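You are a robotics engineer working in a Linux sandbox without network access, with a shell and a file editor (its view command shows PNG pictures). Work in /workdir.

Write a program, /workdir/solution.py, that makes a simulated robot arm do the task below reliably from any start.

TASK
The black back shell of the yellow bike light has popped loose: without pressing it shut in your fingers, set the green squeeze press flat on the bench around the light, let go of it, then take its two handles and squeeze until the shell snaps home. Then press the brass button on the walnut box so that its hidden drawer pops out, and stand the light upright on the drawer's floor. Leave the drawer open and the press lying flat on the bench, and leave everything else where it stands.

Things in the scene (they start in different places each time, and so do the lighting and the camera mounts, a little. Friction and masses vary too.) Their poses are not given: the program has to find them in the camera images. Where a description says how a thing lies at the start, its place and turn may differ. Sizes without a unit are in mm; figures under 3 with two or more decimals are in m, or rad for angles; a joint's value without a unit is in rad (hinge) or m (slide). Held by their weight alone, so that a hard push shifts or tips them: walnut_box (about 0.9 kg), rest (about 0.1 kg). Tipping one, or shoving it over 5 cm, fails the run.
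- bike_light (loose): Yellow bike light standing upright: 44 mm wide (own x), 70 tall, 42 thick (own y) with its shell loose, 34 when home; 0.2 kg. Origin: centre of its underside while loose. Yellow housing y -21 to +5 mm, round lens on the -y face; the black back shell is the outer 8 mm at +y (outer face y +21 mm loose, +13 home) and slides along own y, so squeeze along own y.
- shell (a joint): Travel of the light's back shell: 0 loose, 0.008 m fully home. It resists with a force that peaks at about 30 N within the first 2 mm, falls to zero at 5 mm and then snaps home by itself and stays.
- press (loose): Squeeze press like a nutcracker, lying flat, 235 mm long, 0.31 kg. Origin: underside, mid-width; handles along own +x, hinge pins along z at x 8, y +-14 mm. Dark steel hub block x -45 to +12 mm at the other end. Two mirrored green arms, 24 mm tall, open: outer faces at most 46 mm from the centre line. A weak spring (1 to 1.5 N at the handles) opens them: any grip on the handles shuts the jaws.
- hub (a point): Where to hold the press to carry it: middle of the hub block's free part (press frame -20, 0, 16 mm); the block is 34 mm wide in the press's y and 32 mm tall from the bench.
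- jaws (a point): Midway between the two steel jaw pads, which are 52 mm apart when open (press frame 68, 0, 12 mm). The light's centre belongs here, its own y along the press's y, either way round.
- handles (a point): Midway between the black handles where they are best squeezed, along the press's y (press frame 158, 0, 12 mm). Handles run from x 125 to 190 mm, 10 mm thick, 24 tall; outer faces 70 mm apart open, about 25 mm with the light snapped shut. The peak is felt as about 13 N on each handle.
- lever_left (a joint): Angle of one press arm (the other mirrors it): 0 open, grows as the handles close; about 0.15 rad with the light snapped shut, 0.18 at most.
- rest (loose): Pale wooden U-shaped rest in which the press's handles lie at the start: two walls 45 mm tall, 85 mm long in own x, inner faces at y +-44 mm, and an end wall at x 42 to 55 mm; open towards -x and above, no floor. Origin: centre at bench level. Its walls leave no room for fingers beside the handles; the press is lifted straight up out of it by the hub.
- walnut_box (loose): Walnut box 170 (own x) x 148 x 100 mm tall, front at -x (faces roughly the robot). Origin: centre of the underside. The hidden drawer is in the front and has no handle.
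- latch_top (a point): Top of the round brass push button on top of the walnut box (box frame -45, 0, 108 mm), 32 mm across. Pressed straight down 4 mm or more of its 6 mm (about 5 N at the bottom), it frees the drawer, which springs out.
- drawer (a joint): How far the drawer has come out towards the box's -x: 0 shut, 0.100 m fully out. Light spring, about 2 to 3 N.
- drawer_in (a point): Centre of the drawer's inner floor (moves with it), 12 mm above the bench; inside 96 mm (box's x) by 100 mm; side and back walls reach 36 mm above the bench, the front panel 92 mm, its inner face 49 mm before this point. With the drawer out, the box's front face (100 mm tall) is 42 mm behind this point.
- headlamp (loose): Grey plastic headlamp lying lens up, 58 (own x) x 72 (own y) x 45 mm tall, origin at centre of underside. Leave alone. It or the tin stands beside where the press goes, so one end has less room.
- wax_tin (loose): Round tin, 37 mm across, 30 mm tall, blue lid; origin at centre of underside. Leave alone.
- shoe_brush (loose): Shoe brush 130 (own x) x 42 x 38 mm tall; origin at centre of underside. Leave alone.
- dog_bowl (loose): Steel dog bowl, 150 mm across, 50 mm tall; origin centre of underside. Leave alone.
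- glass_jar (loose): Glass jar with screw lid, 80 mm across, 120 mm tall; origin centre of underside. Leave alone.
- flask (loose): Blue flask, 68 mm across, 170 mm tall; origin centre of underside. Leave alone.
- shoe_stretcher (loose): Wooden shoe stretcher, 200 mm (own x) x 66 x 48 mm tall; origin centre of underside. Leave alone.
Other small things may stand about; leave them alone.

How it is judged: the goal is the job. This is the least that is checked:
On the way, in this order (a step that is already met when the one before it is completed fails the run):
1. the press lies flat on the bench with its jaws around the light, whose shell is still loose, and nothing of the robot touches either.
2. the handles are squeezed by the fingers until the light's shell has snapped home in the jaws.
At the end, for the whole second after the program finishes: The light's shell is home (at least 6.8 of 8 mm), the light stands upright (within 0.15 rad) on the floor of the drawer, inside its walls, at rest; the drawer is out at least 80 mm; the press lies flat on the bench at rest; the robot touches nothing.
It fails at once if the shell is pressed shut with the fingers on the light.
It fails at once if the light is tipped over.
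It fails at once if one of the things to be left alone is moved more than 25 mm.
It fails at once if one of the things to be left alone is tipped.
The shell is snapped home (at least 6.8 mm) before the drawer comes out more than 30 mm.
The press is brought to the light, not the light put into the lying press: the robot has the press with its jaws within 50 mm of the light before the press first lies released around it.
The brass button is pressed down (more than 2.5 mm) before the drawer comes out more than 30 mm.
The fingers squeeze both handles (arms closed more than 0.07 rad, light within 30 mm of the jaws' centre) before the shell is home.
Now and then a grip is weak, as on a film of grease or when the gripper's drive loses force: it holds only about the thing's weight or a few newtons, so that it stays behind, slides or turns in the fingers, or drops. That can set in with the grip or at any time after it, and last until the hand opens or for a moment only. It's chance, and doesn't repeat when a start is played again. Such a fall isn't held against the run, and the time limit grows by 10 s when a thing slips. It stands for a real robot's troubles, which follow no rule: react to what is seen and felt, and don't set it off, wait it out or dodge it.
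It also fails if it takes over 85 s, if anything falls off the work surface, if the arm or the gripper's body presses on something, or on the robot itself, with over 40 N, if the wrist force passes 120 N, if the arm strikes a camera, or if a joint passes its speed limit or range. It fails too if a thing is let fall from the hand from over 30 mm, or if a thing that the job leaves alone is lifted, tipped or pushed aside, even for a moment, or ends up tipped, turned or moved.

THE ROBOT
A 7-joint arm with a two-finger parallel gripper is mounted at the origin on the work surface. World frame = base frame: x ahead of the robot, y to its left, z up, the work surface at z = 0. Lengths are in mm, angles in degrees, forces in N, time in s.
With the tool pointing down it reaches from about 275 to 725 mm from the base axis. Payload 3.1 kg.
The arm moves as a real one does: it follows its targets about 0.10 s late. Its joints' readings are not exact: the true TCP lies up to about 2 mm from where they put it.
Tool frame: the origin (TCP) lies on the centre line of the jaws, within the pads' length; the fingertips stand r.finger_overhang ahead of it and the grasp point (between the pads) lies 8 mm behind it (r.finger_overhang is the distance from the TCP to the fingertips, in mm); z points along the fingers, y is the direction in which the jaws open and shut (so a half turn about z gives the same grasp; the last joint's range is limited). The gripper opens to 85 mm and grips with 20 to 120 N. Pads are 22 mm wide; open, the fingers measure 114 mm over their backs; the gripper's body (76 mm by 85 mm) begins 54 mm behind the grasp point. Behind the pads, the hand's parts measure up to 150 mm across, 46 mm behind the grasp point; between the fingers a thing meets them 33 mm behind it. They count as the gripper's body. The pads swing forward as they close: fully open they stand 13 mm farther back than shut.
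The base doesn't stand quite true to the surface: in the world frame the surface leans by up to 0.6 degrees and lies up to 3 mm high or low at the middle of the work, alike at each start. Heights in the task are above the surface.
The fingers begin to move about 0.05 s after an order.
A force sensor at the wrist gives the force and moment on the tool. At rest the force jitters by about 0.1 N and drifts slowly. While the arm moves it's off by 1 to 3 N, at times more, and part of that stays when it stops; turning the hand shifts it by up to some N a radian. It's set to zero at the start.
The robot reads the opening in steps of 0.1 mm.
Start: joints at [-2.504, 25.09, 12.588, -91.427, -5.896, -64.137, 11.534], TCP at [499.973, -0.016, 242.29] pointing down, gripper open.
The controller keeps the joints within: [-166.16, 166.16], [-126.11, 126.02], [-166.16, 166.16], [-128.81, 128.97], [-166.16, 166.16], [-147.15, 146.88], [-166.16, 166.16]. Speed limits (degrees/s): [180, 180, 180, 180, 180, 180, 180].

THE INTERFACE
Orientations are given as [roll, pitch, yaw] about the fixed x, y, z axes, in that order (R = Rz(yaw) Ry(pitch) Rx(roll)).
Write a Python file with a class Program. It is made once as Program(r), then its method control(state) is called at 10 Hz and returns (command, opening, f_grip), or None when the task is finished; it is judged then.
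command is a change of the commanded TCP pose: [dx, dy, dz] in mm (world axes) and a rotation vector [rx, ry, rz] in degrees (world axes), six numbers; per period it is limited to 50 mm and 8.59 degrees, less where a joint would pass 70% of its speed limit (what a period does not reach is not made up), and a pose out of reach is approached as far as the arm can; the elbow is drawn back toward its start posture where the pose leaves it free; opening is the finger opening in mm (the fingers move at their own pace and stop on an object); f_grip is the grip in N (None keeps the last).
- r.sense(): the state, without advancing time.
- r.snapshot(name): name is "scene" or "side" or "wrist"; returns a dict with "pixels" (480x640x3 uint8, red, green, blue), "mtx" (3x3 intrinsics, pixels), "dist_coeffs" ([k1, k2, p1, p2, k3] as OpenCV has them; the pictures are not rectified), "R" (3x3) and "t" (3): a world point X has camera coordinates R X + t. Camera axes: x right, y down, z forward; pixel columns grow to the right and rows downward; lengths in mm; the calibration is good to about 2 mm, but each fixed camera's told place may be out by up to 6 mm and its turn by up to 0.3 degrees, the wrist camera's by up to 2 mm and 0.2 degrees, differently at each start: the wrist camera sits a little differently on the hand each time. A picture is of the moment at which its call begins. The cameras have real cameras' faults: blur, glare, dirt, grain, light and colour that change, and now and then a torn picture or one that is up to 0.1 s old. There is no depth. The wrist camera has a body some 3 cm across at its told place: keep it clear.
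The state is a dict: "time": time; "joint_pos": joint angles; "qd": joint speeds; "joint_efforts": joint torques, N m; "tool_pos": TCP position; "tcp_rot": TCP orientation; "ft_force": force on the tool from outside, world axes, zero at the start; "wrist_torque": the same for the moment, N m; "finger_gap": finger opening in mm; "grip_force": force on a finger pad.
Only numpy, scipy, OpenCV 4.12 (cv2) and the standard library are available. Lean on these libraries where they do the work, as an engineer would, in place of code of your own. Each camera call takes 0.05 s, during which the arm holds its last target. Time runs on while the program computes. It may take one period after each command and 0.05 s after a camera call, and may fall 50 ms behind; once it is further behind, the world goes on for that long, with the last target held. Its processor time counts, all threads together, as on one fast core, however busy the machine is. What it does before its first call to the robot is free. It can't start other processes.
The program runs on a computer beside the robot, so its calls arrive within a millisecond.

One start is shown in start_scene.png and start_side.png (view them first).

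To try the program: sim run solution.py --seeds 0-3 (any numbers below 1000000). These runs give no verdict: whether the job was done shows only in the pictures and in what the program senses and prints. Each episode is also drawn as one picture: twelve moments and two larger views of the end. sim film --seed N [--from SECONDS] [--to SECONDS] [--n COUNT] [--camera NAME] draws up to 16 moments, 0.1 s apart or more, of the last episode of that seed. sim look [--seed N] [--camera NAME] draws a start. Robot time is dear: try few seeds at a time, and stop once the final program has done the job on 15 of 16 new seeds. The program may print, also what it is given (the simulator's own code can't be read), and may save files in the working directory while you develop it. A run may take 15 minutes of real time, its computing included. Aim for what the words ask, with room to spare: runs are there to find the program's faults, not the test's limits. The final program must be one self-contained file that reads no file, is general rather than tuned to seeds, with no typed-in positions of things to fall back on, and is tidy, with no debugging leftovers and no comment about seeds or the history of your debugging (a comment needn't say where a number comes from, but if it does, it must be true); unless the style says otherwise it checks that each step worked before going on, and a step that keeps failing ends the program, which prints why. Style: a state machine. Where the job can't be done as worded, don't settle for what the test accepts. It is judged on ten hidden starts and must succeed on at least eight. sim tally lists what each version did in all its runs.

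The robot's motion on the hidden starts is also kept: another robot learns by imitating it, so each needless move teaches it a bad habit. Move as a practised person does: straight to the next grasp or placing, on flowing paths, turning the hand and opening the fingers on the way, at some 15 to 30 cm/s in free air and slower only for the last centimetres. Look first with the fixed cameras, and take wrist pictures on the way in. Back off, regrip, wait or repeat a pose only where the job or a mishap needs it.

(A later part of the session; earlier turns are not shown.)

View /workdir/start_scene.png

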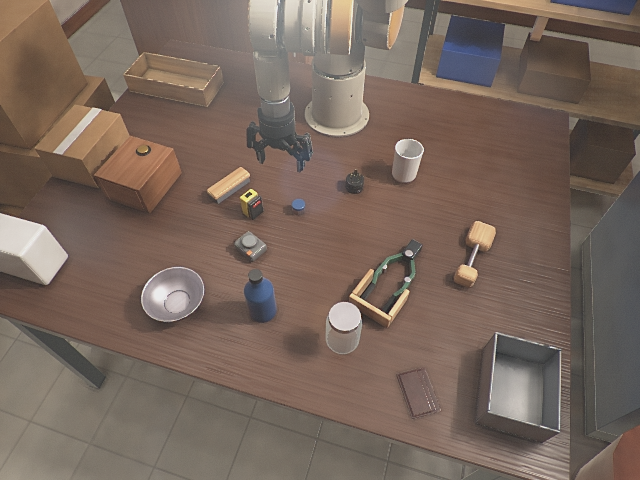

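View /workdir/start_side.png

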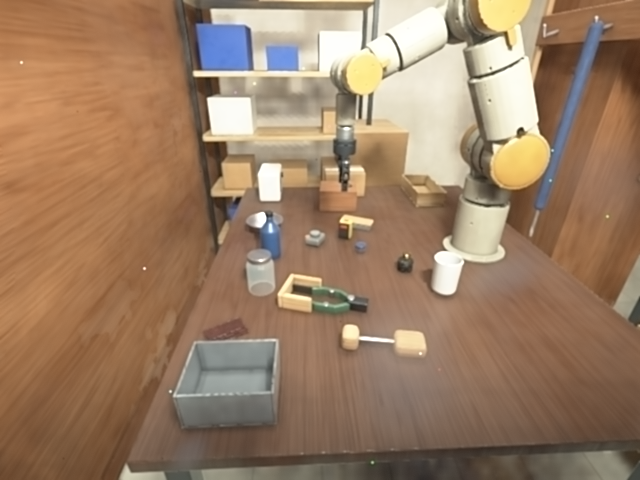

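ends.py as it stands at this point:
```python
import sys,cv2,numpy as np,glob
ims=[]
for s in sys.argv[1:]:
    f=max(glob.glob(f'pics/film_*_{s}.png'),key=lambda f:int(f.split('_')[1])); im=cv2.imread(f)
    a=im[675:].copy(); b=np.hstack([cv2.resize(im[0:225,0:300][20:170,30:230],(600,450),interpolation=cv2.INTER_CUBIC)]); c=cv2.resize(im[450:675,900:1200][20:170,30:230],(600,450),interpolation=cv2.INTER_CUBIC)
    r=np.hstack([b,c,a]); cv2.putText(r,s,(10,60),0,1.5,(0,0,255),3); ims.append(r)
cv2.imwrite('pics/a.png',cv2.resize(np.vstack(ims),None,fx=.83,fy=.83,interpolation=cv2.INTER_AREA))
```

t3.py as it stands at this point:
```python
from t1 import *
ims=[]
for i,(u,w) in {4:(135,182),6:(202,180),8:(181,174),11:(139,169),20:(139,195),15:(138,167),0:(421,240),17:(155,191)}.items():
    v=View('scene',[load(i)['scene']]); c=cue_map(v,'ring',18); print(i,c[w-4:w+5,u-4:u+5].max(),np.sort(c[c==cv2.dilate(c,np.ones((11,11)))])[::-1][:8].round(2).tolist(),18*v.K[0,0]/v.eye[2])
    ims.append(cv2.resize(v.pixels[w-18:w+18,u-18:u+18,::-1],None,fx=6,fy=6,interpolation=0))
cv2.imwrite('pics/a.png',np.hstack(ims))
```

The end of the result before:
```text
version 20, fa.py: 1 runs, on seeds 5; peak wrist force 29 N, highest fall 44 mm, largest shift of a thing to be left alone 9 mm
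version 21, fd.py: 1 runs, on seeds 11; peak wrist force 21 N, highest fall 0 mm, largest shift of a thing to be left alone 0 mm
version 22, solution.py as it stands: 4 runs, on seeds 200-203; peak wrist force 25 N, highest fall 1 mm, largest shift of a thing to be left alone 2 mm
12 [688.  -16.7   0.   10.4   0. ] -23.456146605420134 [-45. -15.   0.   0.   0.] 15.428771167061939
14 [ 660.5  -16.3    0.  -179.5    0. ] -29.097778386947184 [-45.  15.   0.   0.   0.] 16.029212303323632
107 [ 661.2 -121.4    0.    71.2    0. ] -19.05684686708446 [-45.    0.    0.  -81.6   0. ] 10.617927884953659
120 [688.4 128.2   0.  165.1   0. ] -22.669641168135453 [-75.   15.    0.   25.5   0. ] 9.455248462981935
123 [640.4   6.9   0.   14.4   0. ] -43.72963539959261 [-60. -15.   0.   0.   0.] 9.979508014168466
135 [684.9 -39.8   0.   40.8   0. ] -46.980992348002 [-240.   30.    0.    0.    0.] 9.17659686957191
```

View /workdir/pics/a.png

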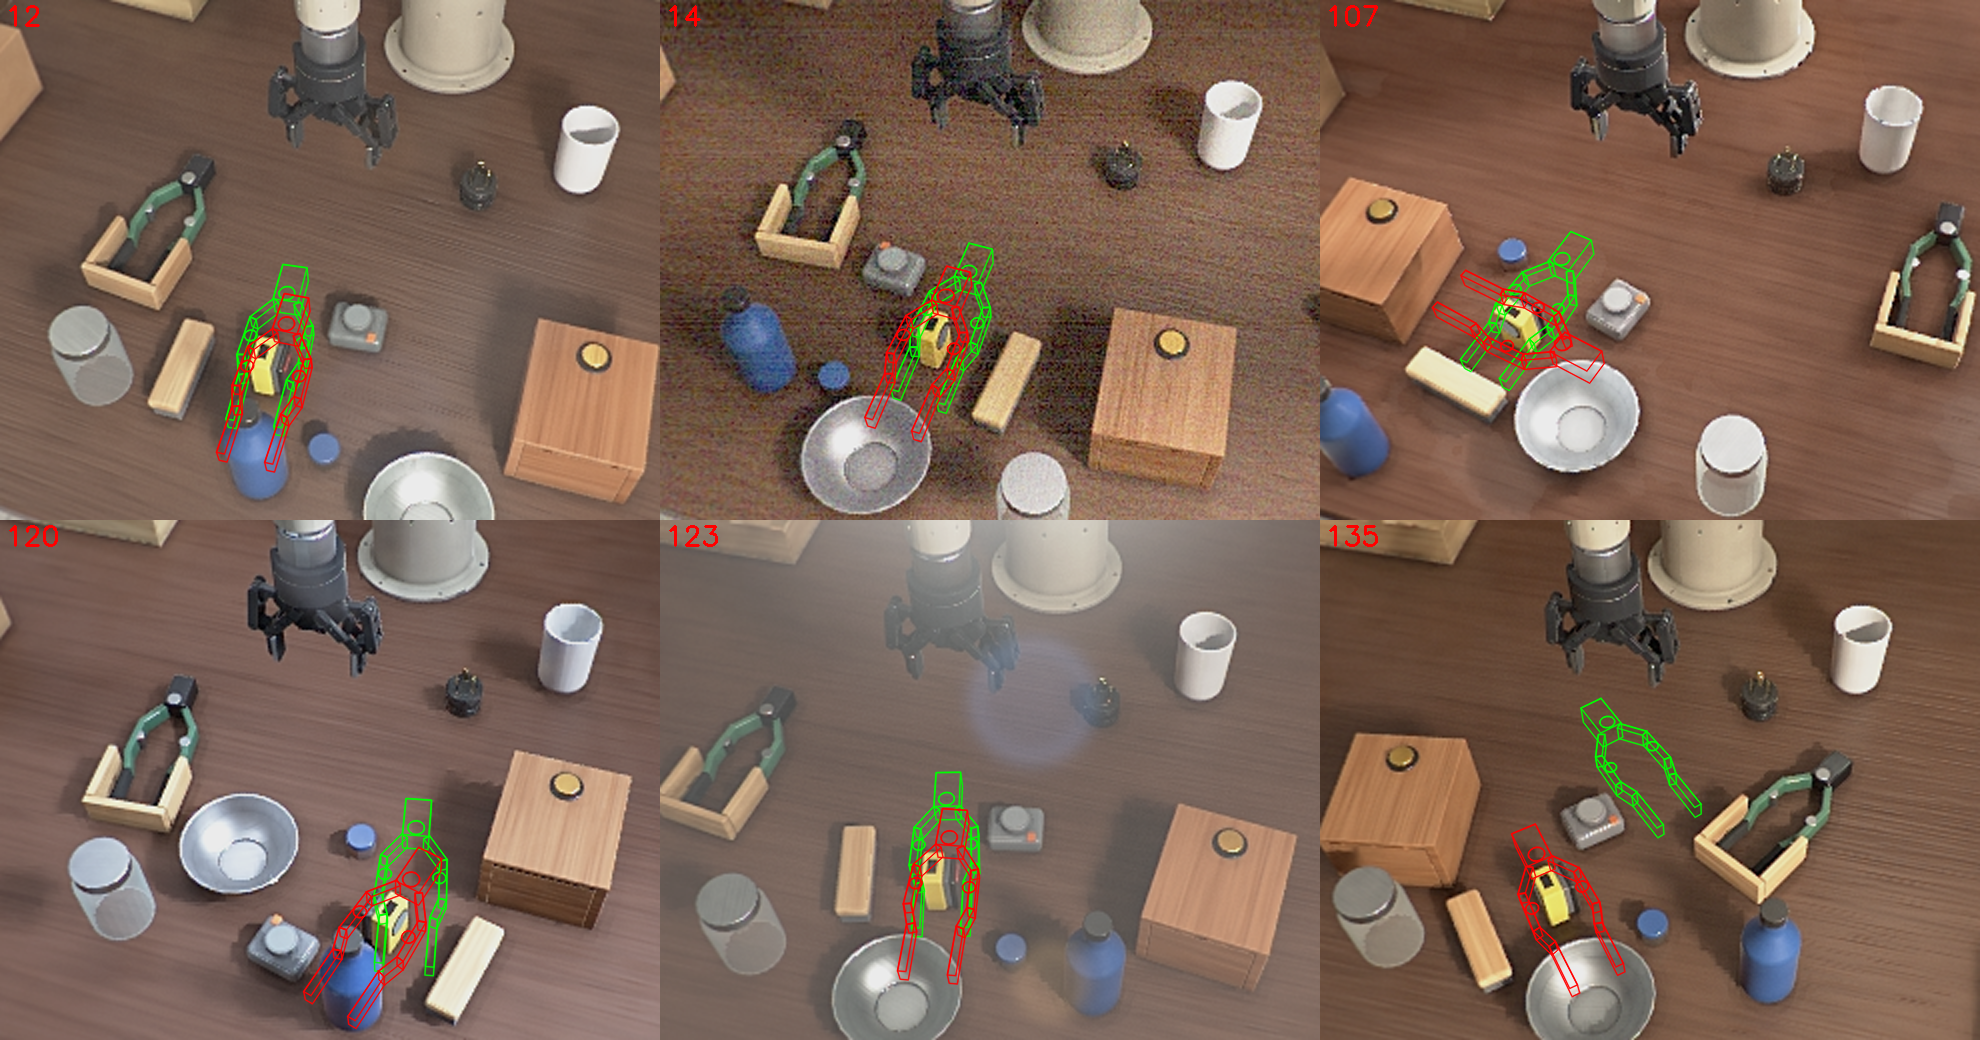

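```bash
cd /workdir && sim film --seed 201 --from 6.5 --to 10 --n 16 --camera wrist
```

```text
picture: /workdir/pics/part_1_201.png
```

View /workdir/pics/part_1_201.png

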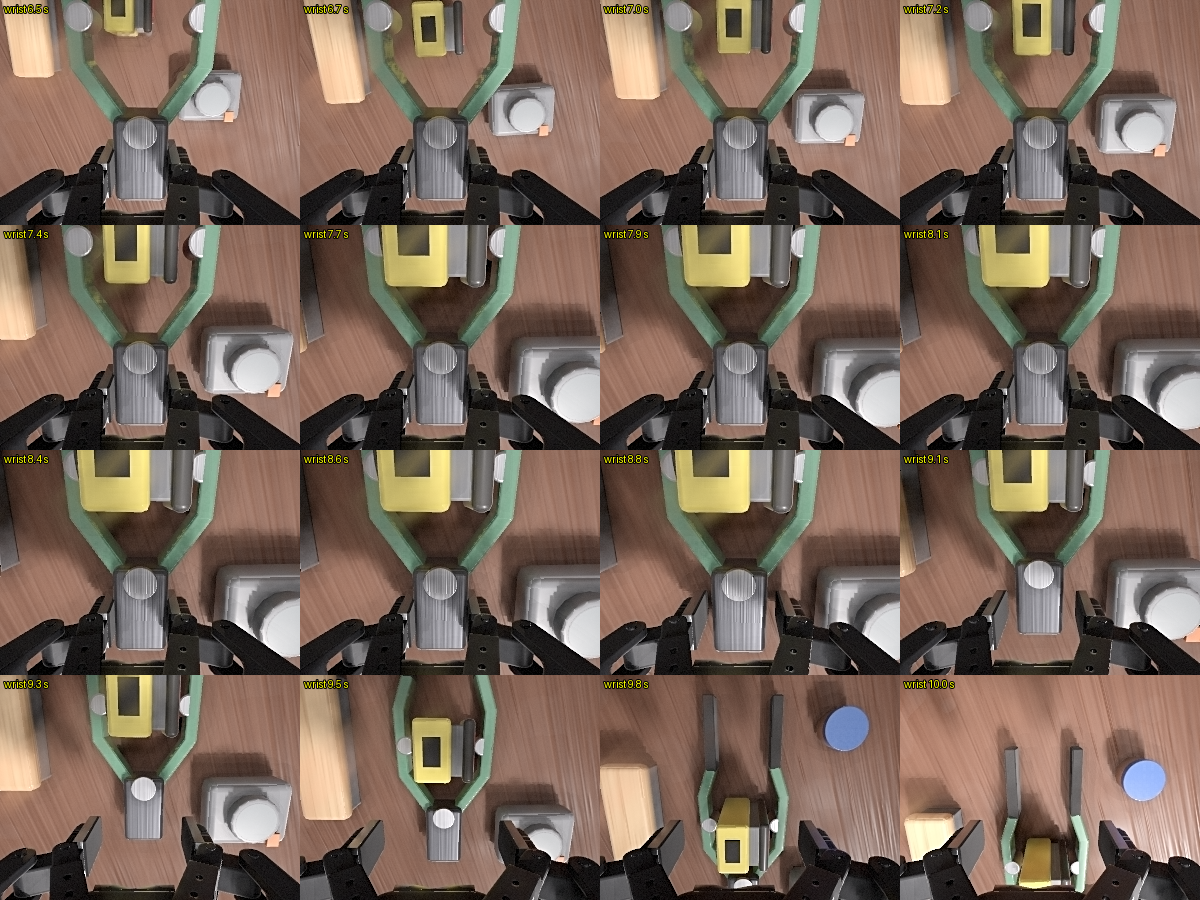

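```bash
cd /workdir && cat > df.py <<'E'
import sys,subprocess,cv2,numpy as np
ims=[]
for s in sys.argv[1:]:
    o=subprocess.run(f'sim film --seed {s} --n 2 --camera scene',shell=True,capture_output=True,text=True).stdout; im=cv2.imread(o.split()[-1]); 
    w=im.shape[1]//2 if im.shape[1]<2.9*im.shape[0] else int(im.shape[0]*4/3); a,b=im[:,:w],im[:,w:2*w]
    d=np.clip(128+3*(b.astype(int)-a),0,255).astype(np.uint8); h=d.shape[0]; print(im.shape)
    d=cv2.resize(d[int(.2*h):int(.8*h),int(.12*w):int(.85*w)],(960,590),interpolation=cv2.INTER_CUBIC); cv2.putText(d,s,(10,40),0,1.2,(0,0,255),3); ims.append(d)
ims+=[ims[0]*0]*(-len(ims)%2)
cv2.imwrite('pics/a.png',np.vstack([np.hstack(ims[i:i+2]) for i in range(0,len(ims),2)]))
E
python3 df.py 200 201 202 203
```

View /workdir/pics/a.png

```text
(450, 1200, 3)
(450, 1200, 3)
(450, 1200, 3)
(450, 1200, 3)
```

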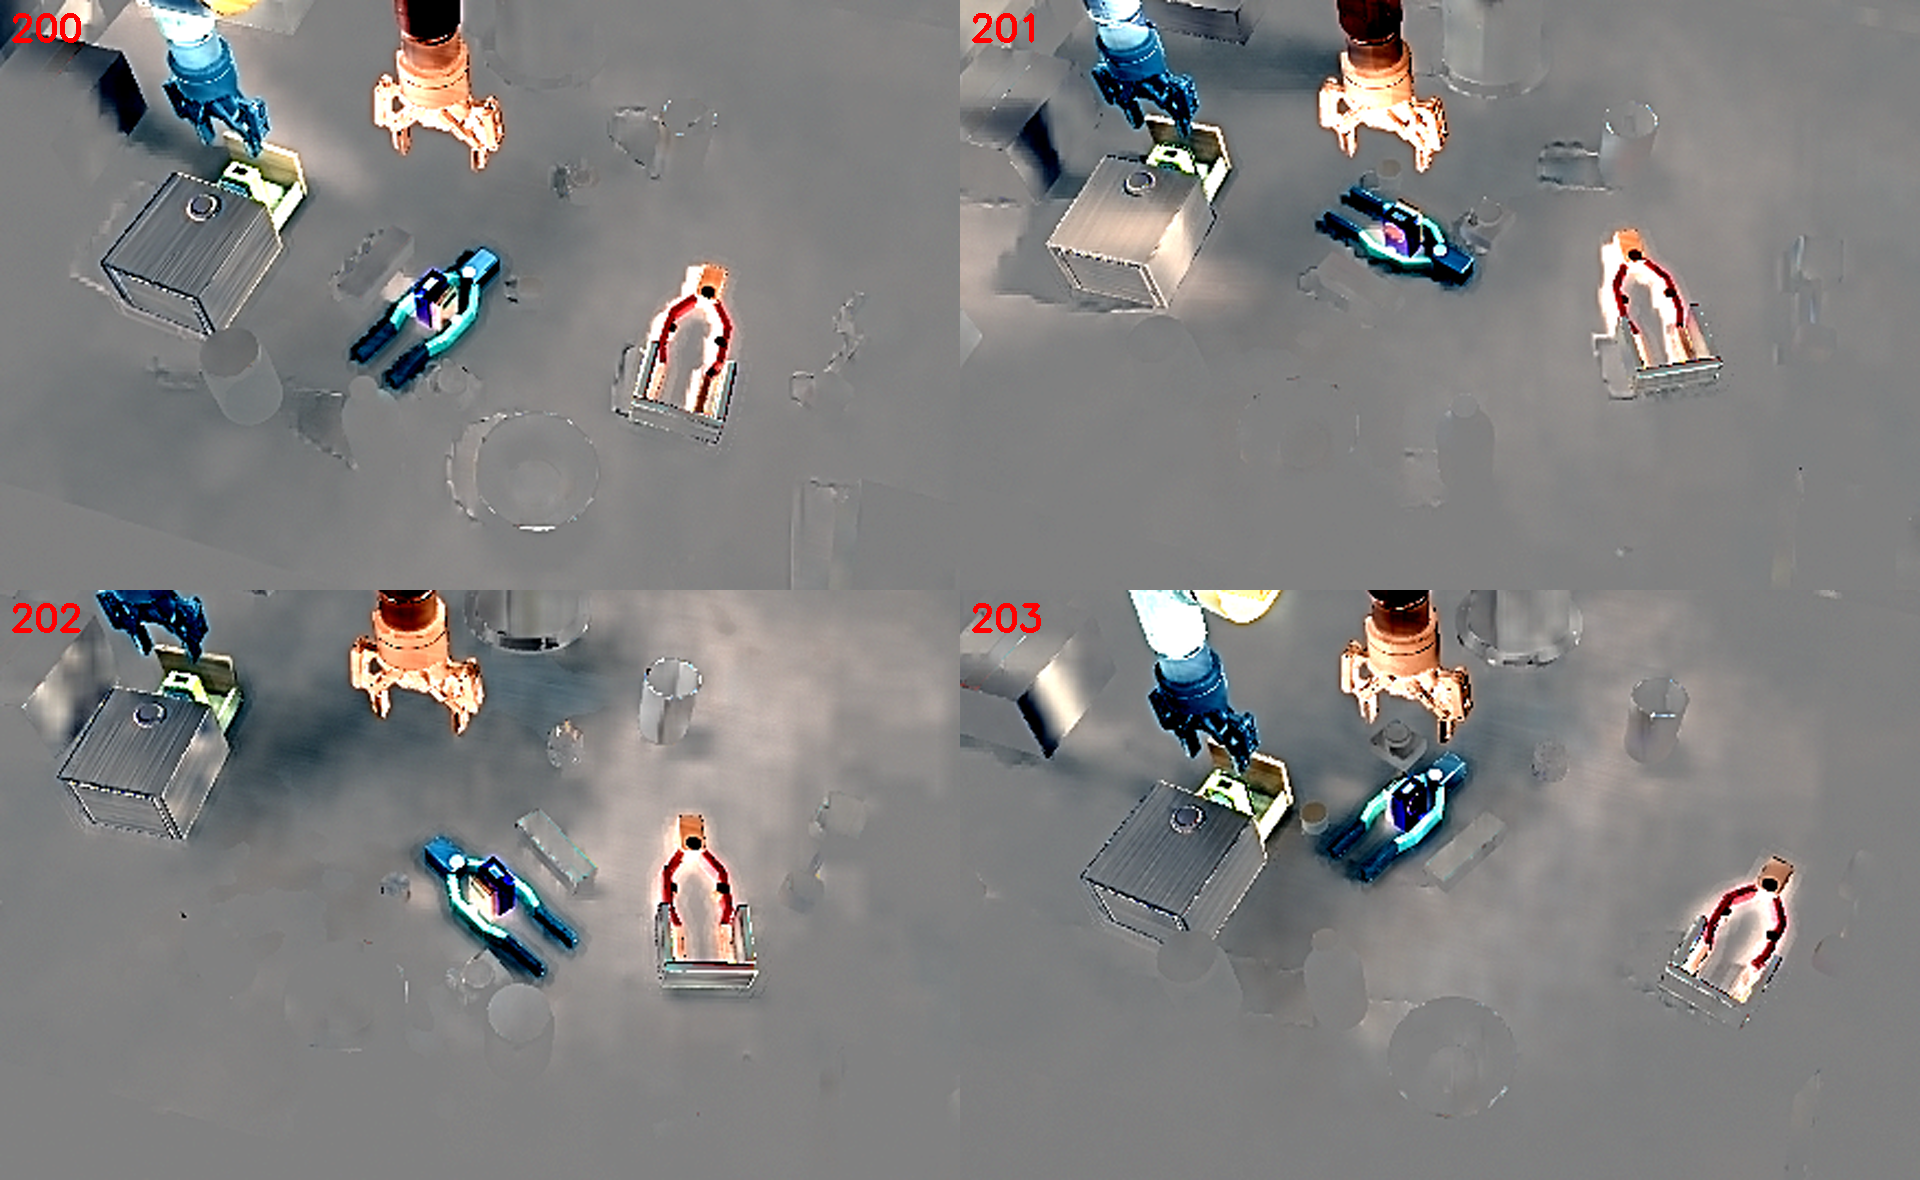

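```bash
cd /workdir && cat > df2.py <<'E'
import sys,subprocess,cv2,numpy as np
ims=[]
for t0,t1 in ((0,1.5),(0,3.0),(7,14),(7,26),(0,13),(0,26)):
    o=subprocess.run(f'sim film --seed 202 --from {t0} --to {t1} --n 2 --camera scene',shell=True,capture_output=True,text=True).stdout; im=cv2.imread(o.split()[-1]); 
    w=600; a,b=im[:,:w],im[:,w:2*w]
    d=np.clip(128+3*(b.astype(int)-a),0,255).astype(np.uint8); h=d.shape[0]
    d=cv2.resize(d[int(.2*h):int(.8*h),int(.12*w):int(.85*w)],(660,400),interpolation=cv2.INTER_CUBIC); cv2.putText(d,f'{t0}-{t1}',(10,40),0,1.2,(0,0,255),3); ims.append(d)
cv2.imwrite('pics/a.png',np.vstack([np.hstack(ims[i:i+3]) for i in range(0,len(ims),3)]))
E
python3 df2.py
```

View /workdir/pics/a.png

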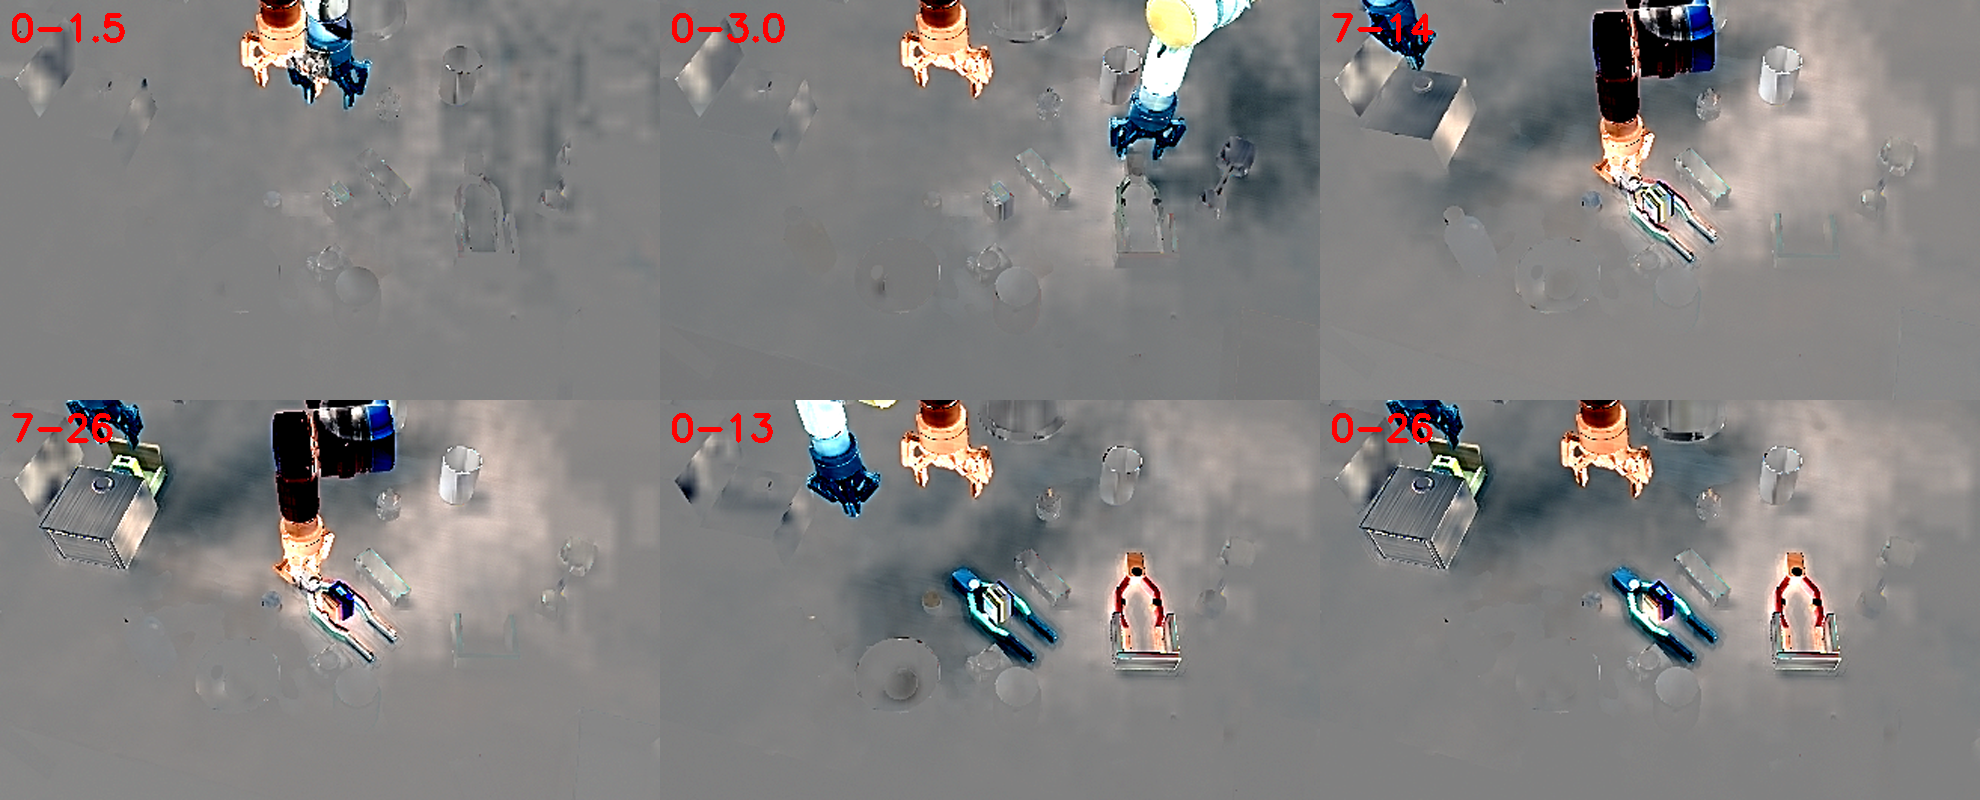

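```bash
cd /workdir && cat > df3.py <<'E'
import sys,subprocess,cv2,numpy as np
ims=[]
for t1 in (3.4,3.6,3.8,4.0,4.2,4.4,4.6,4.8,5.0,5.2,5.4,6.0):
    o=subprocess.run(f'sim film --seed 202 --from 0 --to {t1} --n 2 --camera scene',shell=True,capture_output=True,text=True).stdout; im=cv2.imread(o.split()[-1]); 
    w=600; a,b=im[:,:w],im[:,w:2*w]
    d=np.clip(128+3*(b.astype(int)-a),0,255).astype(np.uint8)
    d=np.hstack([cv2.resize(x[170:290,345:445],(250,300),interpolation=cv2.INTER_CUBIC) for x in (b,d)]); cv2.putText(d,f'{t1}',(10,40),0,1.2,(0,0,255),3); ims.append(d)
cv2.imwrite('pics/a.png',np.vstack([np.hstack(ims[i:i+4]) for i in range(0,len(ims),4)]))
E
python3 df3.py
```

View /workdir/pics/a.png

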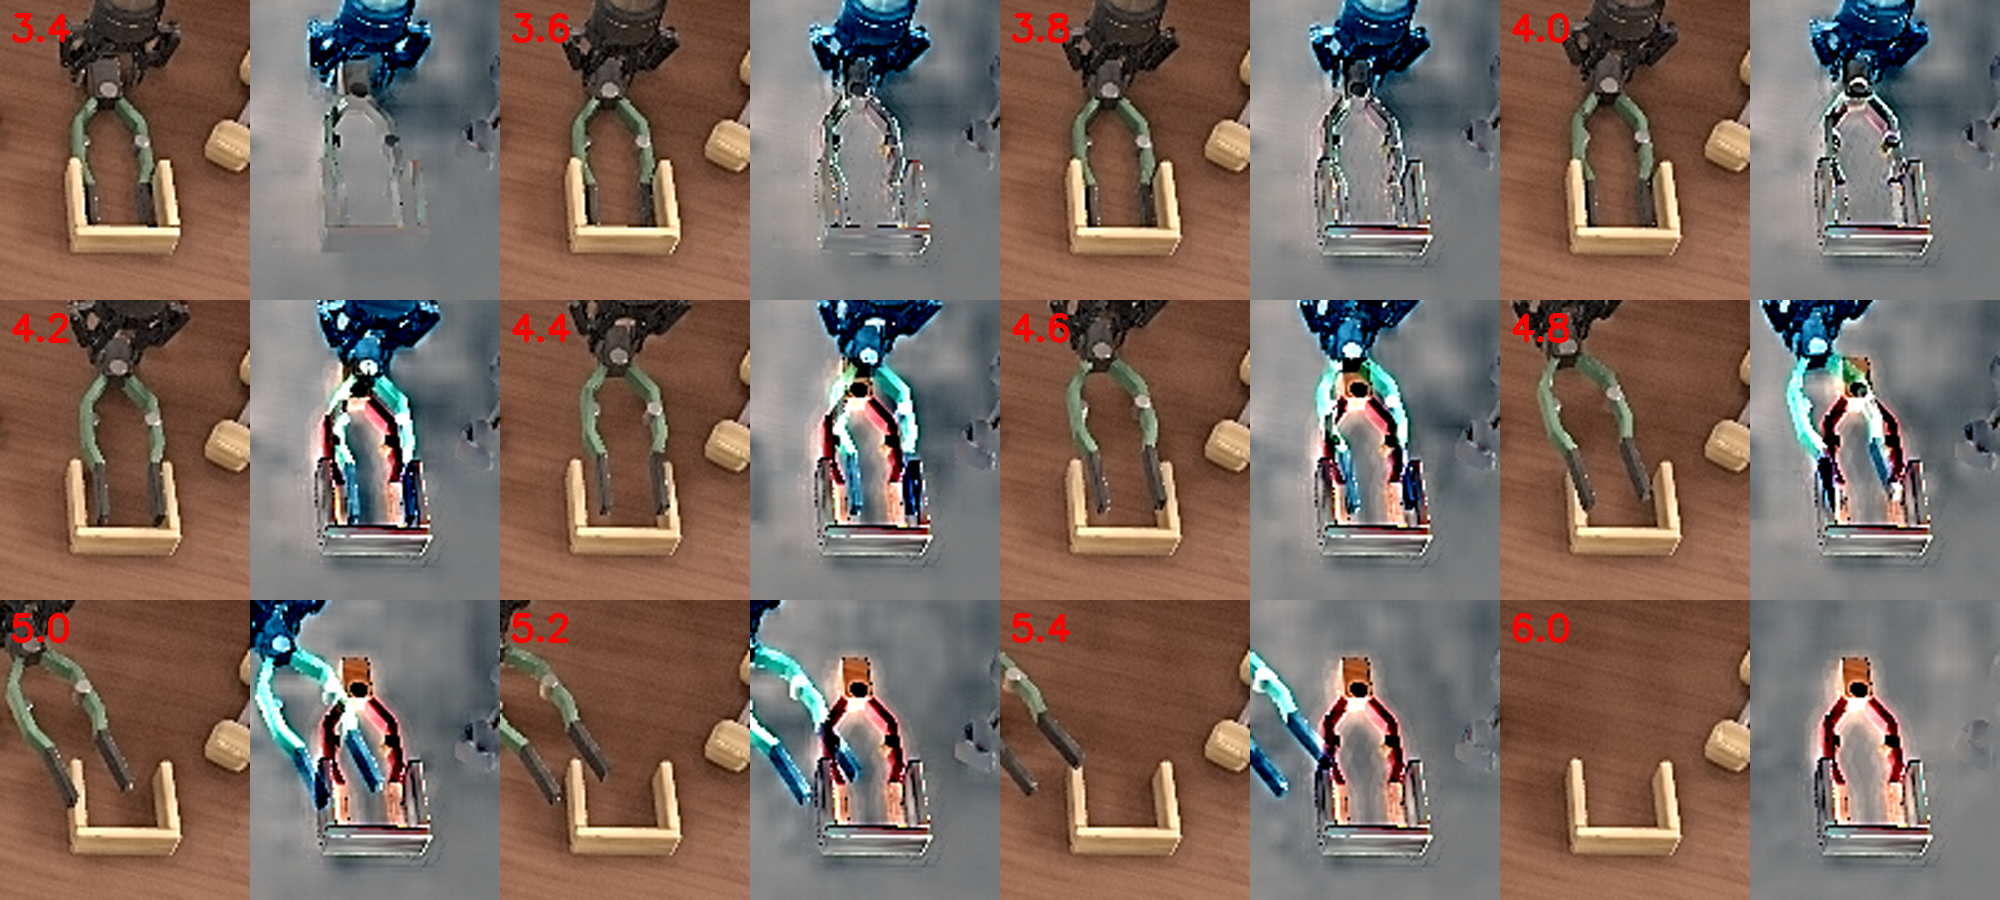

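```bash
cd /workdir && sim run solution.py --seeds 204-207 && python3 ends.py 204 205 206 207
```

View /workdir/pics/a.png

```text
seed 204: ran (23.47 s, 0.77 s of it while the program computed)
  peaks (forces smoothed over 0.04 s; joint_speed as a share of its limit): {'wrist_N': 27.63, 'joint_speed': 0.26}
seed 205: ran (23.47 s, 0.72 s of it while the program computed)
  peaks (forces smoothed over 0.04 s; joint_speed as a share of its limit): {'wrist_N': 26.29, 'joint_speed': 0.35}
seed 206: ran (22.47 s, 0.62 s of it while the program computed)
  peaks (forces smoothed over 0.04 s; joint_speed as a share of its limit): {'wrist_N': 35.97, 'joint_speed': 0.26}
seed 207: ran (24.42 s, 1.48 s of it while the program computed)
  peaks (forces smoothed over 0.04 s; joint_speed as a share of its limit): {'wrist_N': 27.82, 'joint_speed': 0.35}
  printed:
    In state look_around: cannot see the press; going on with look_around.
seed 204 drawn, picture: /workdir/pics/film_85_204.png
seed 205 drawn, picture: /workdir/pics/film_85_205.png
seed 206 drawn, picture: /workdir/pics/film_85_206.png
seed 207 drawn, picture: /workdir/pics/film_85_207.png
4 run
```

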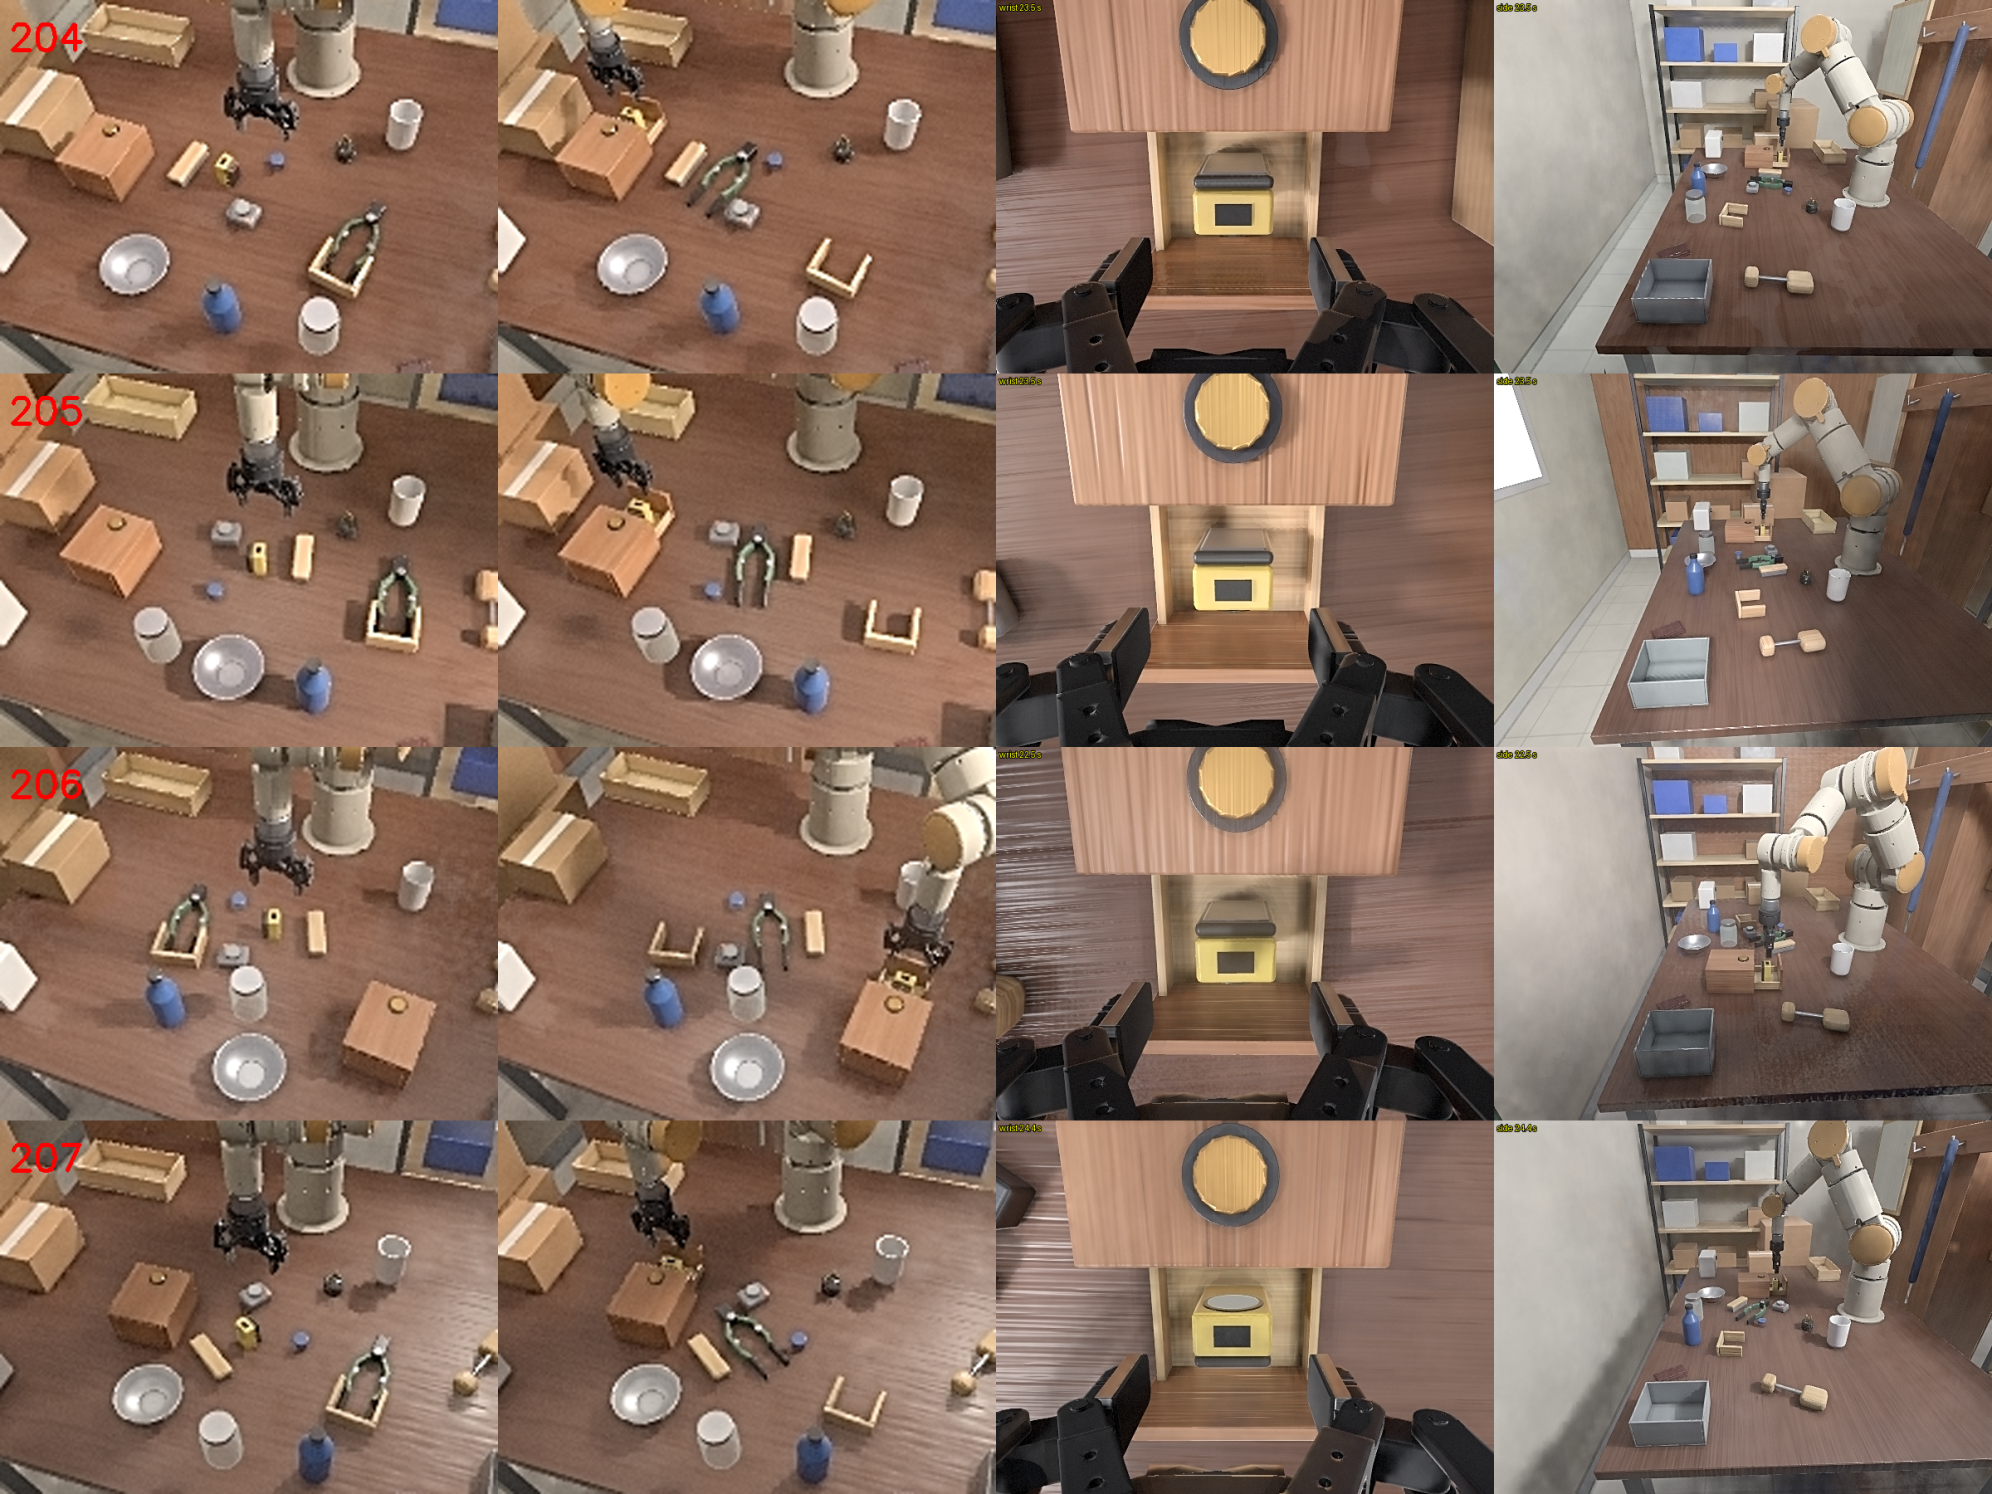

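```bash
cd /workdir && cat cap.py; ls -t data | head -3; sim run cap.py --seeds 207 | head; ls -t data | head -3
```

```text
import numpy as np, pickle, os, time
class Program:
    def __init__(s, r): s.r=r
    def control(s, st):
        d={'scenes':[s.r.snapshot('scene') for _ in range(3)],'side':s.r.snapshot('side'),'wrist':s.r.snapshot('wrist')}
        f=f'/workdir/data/c_{time.time():.4f}.pkl'; pickle.dump(d,open(f,'wb')); print(f)
run_16800.64.pkl
run_16800.38.pkl
run_16799.09.pkl
seed 207: ran (1.55 s)
  peaks (forces smoothed over 0.04 s; joint_speed as a share of its limit): {'wrist_N': 0.23, 'joint_speed': 0.0}
  printed:
    /workdir/data/c_1799217072.5120.pkl
1 run
c_1799217072.5120.pkl
run_16800.64.pkl
run_16800.38.pkl
```

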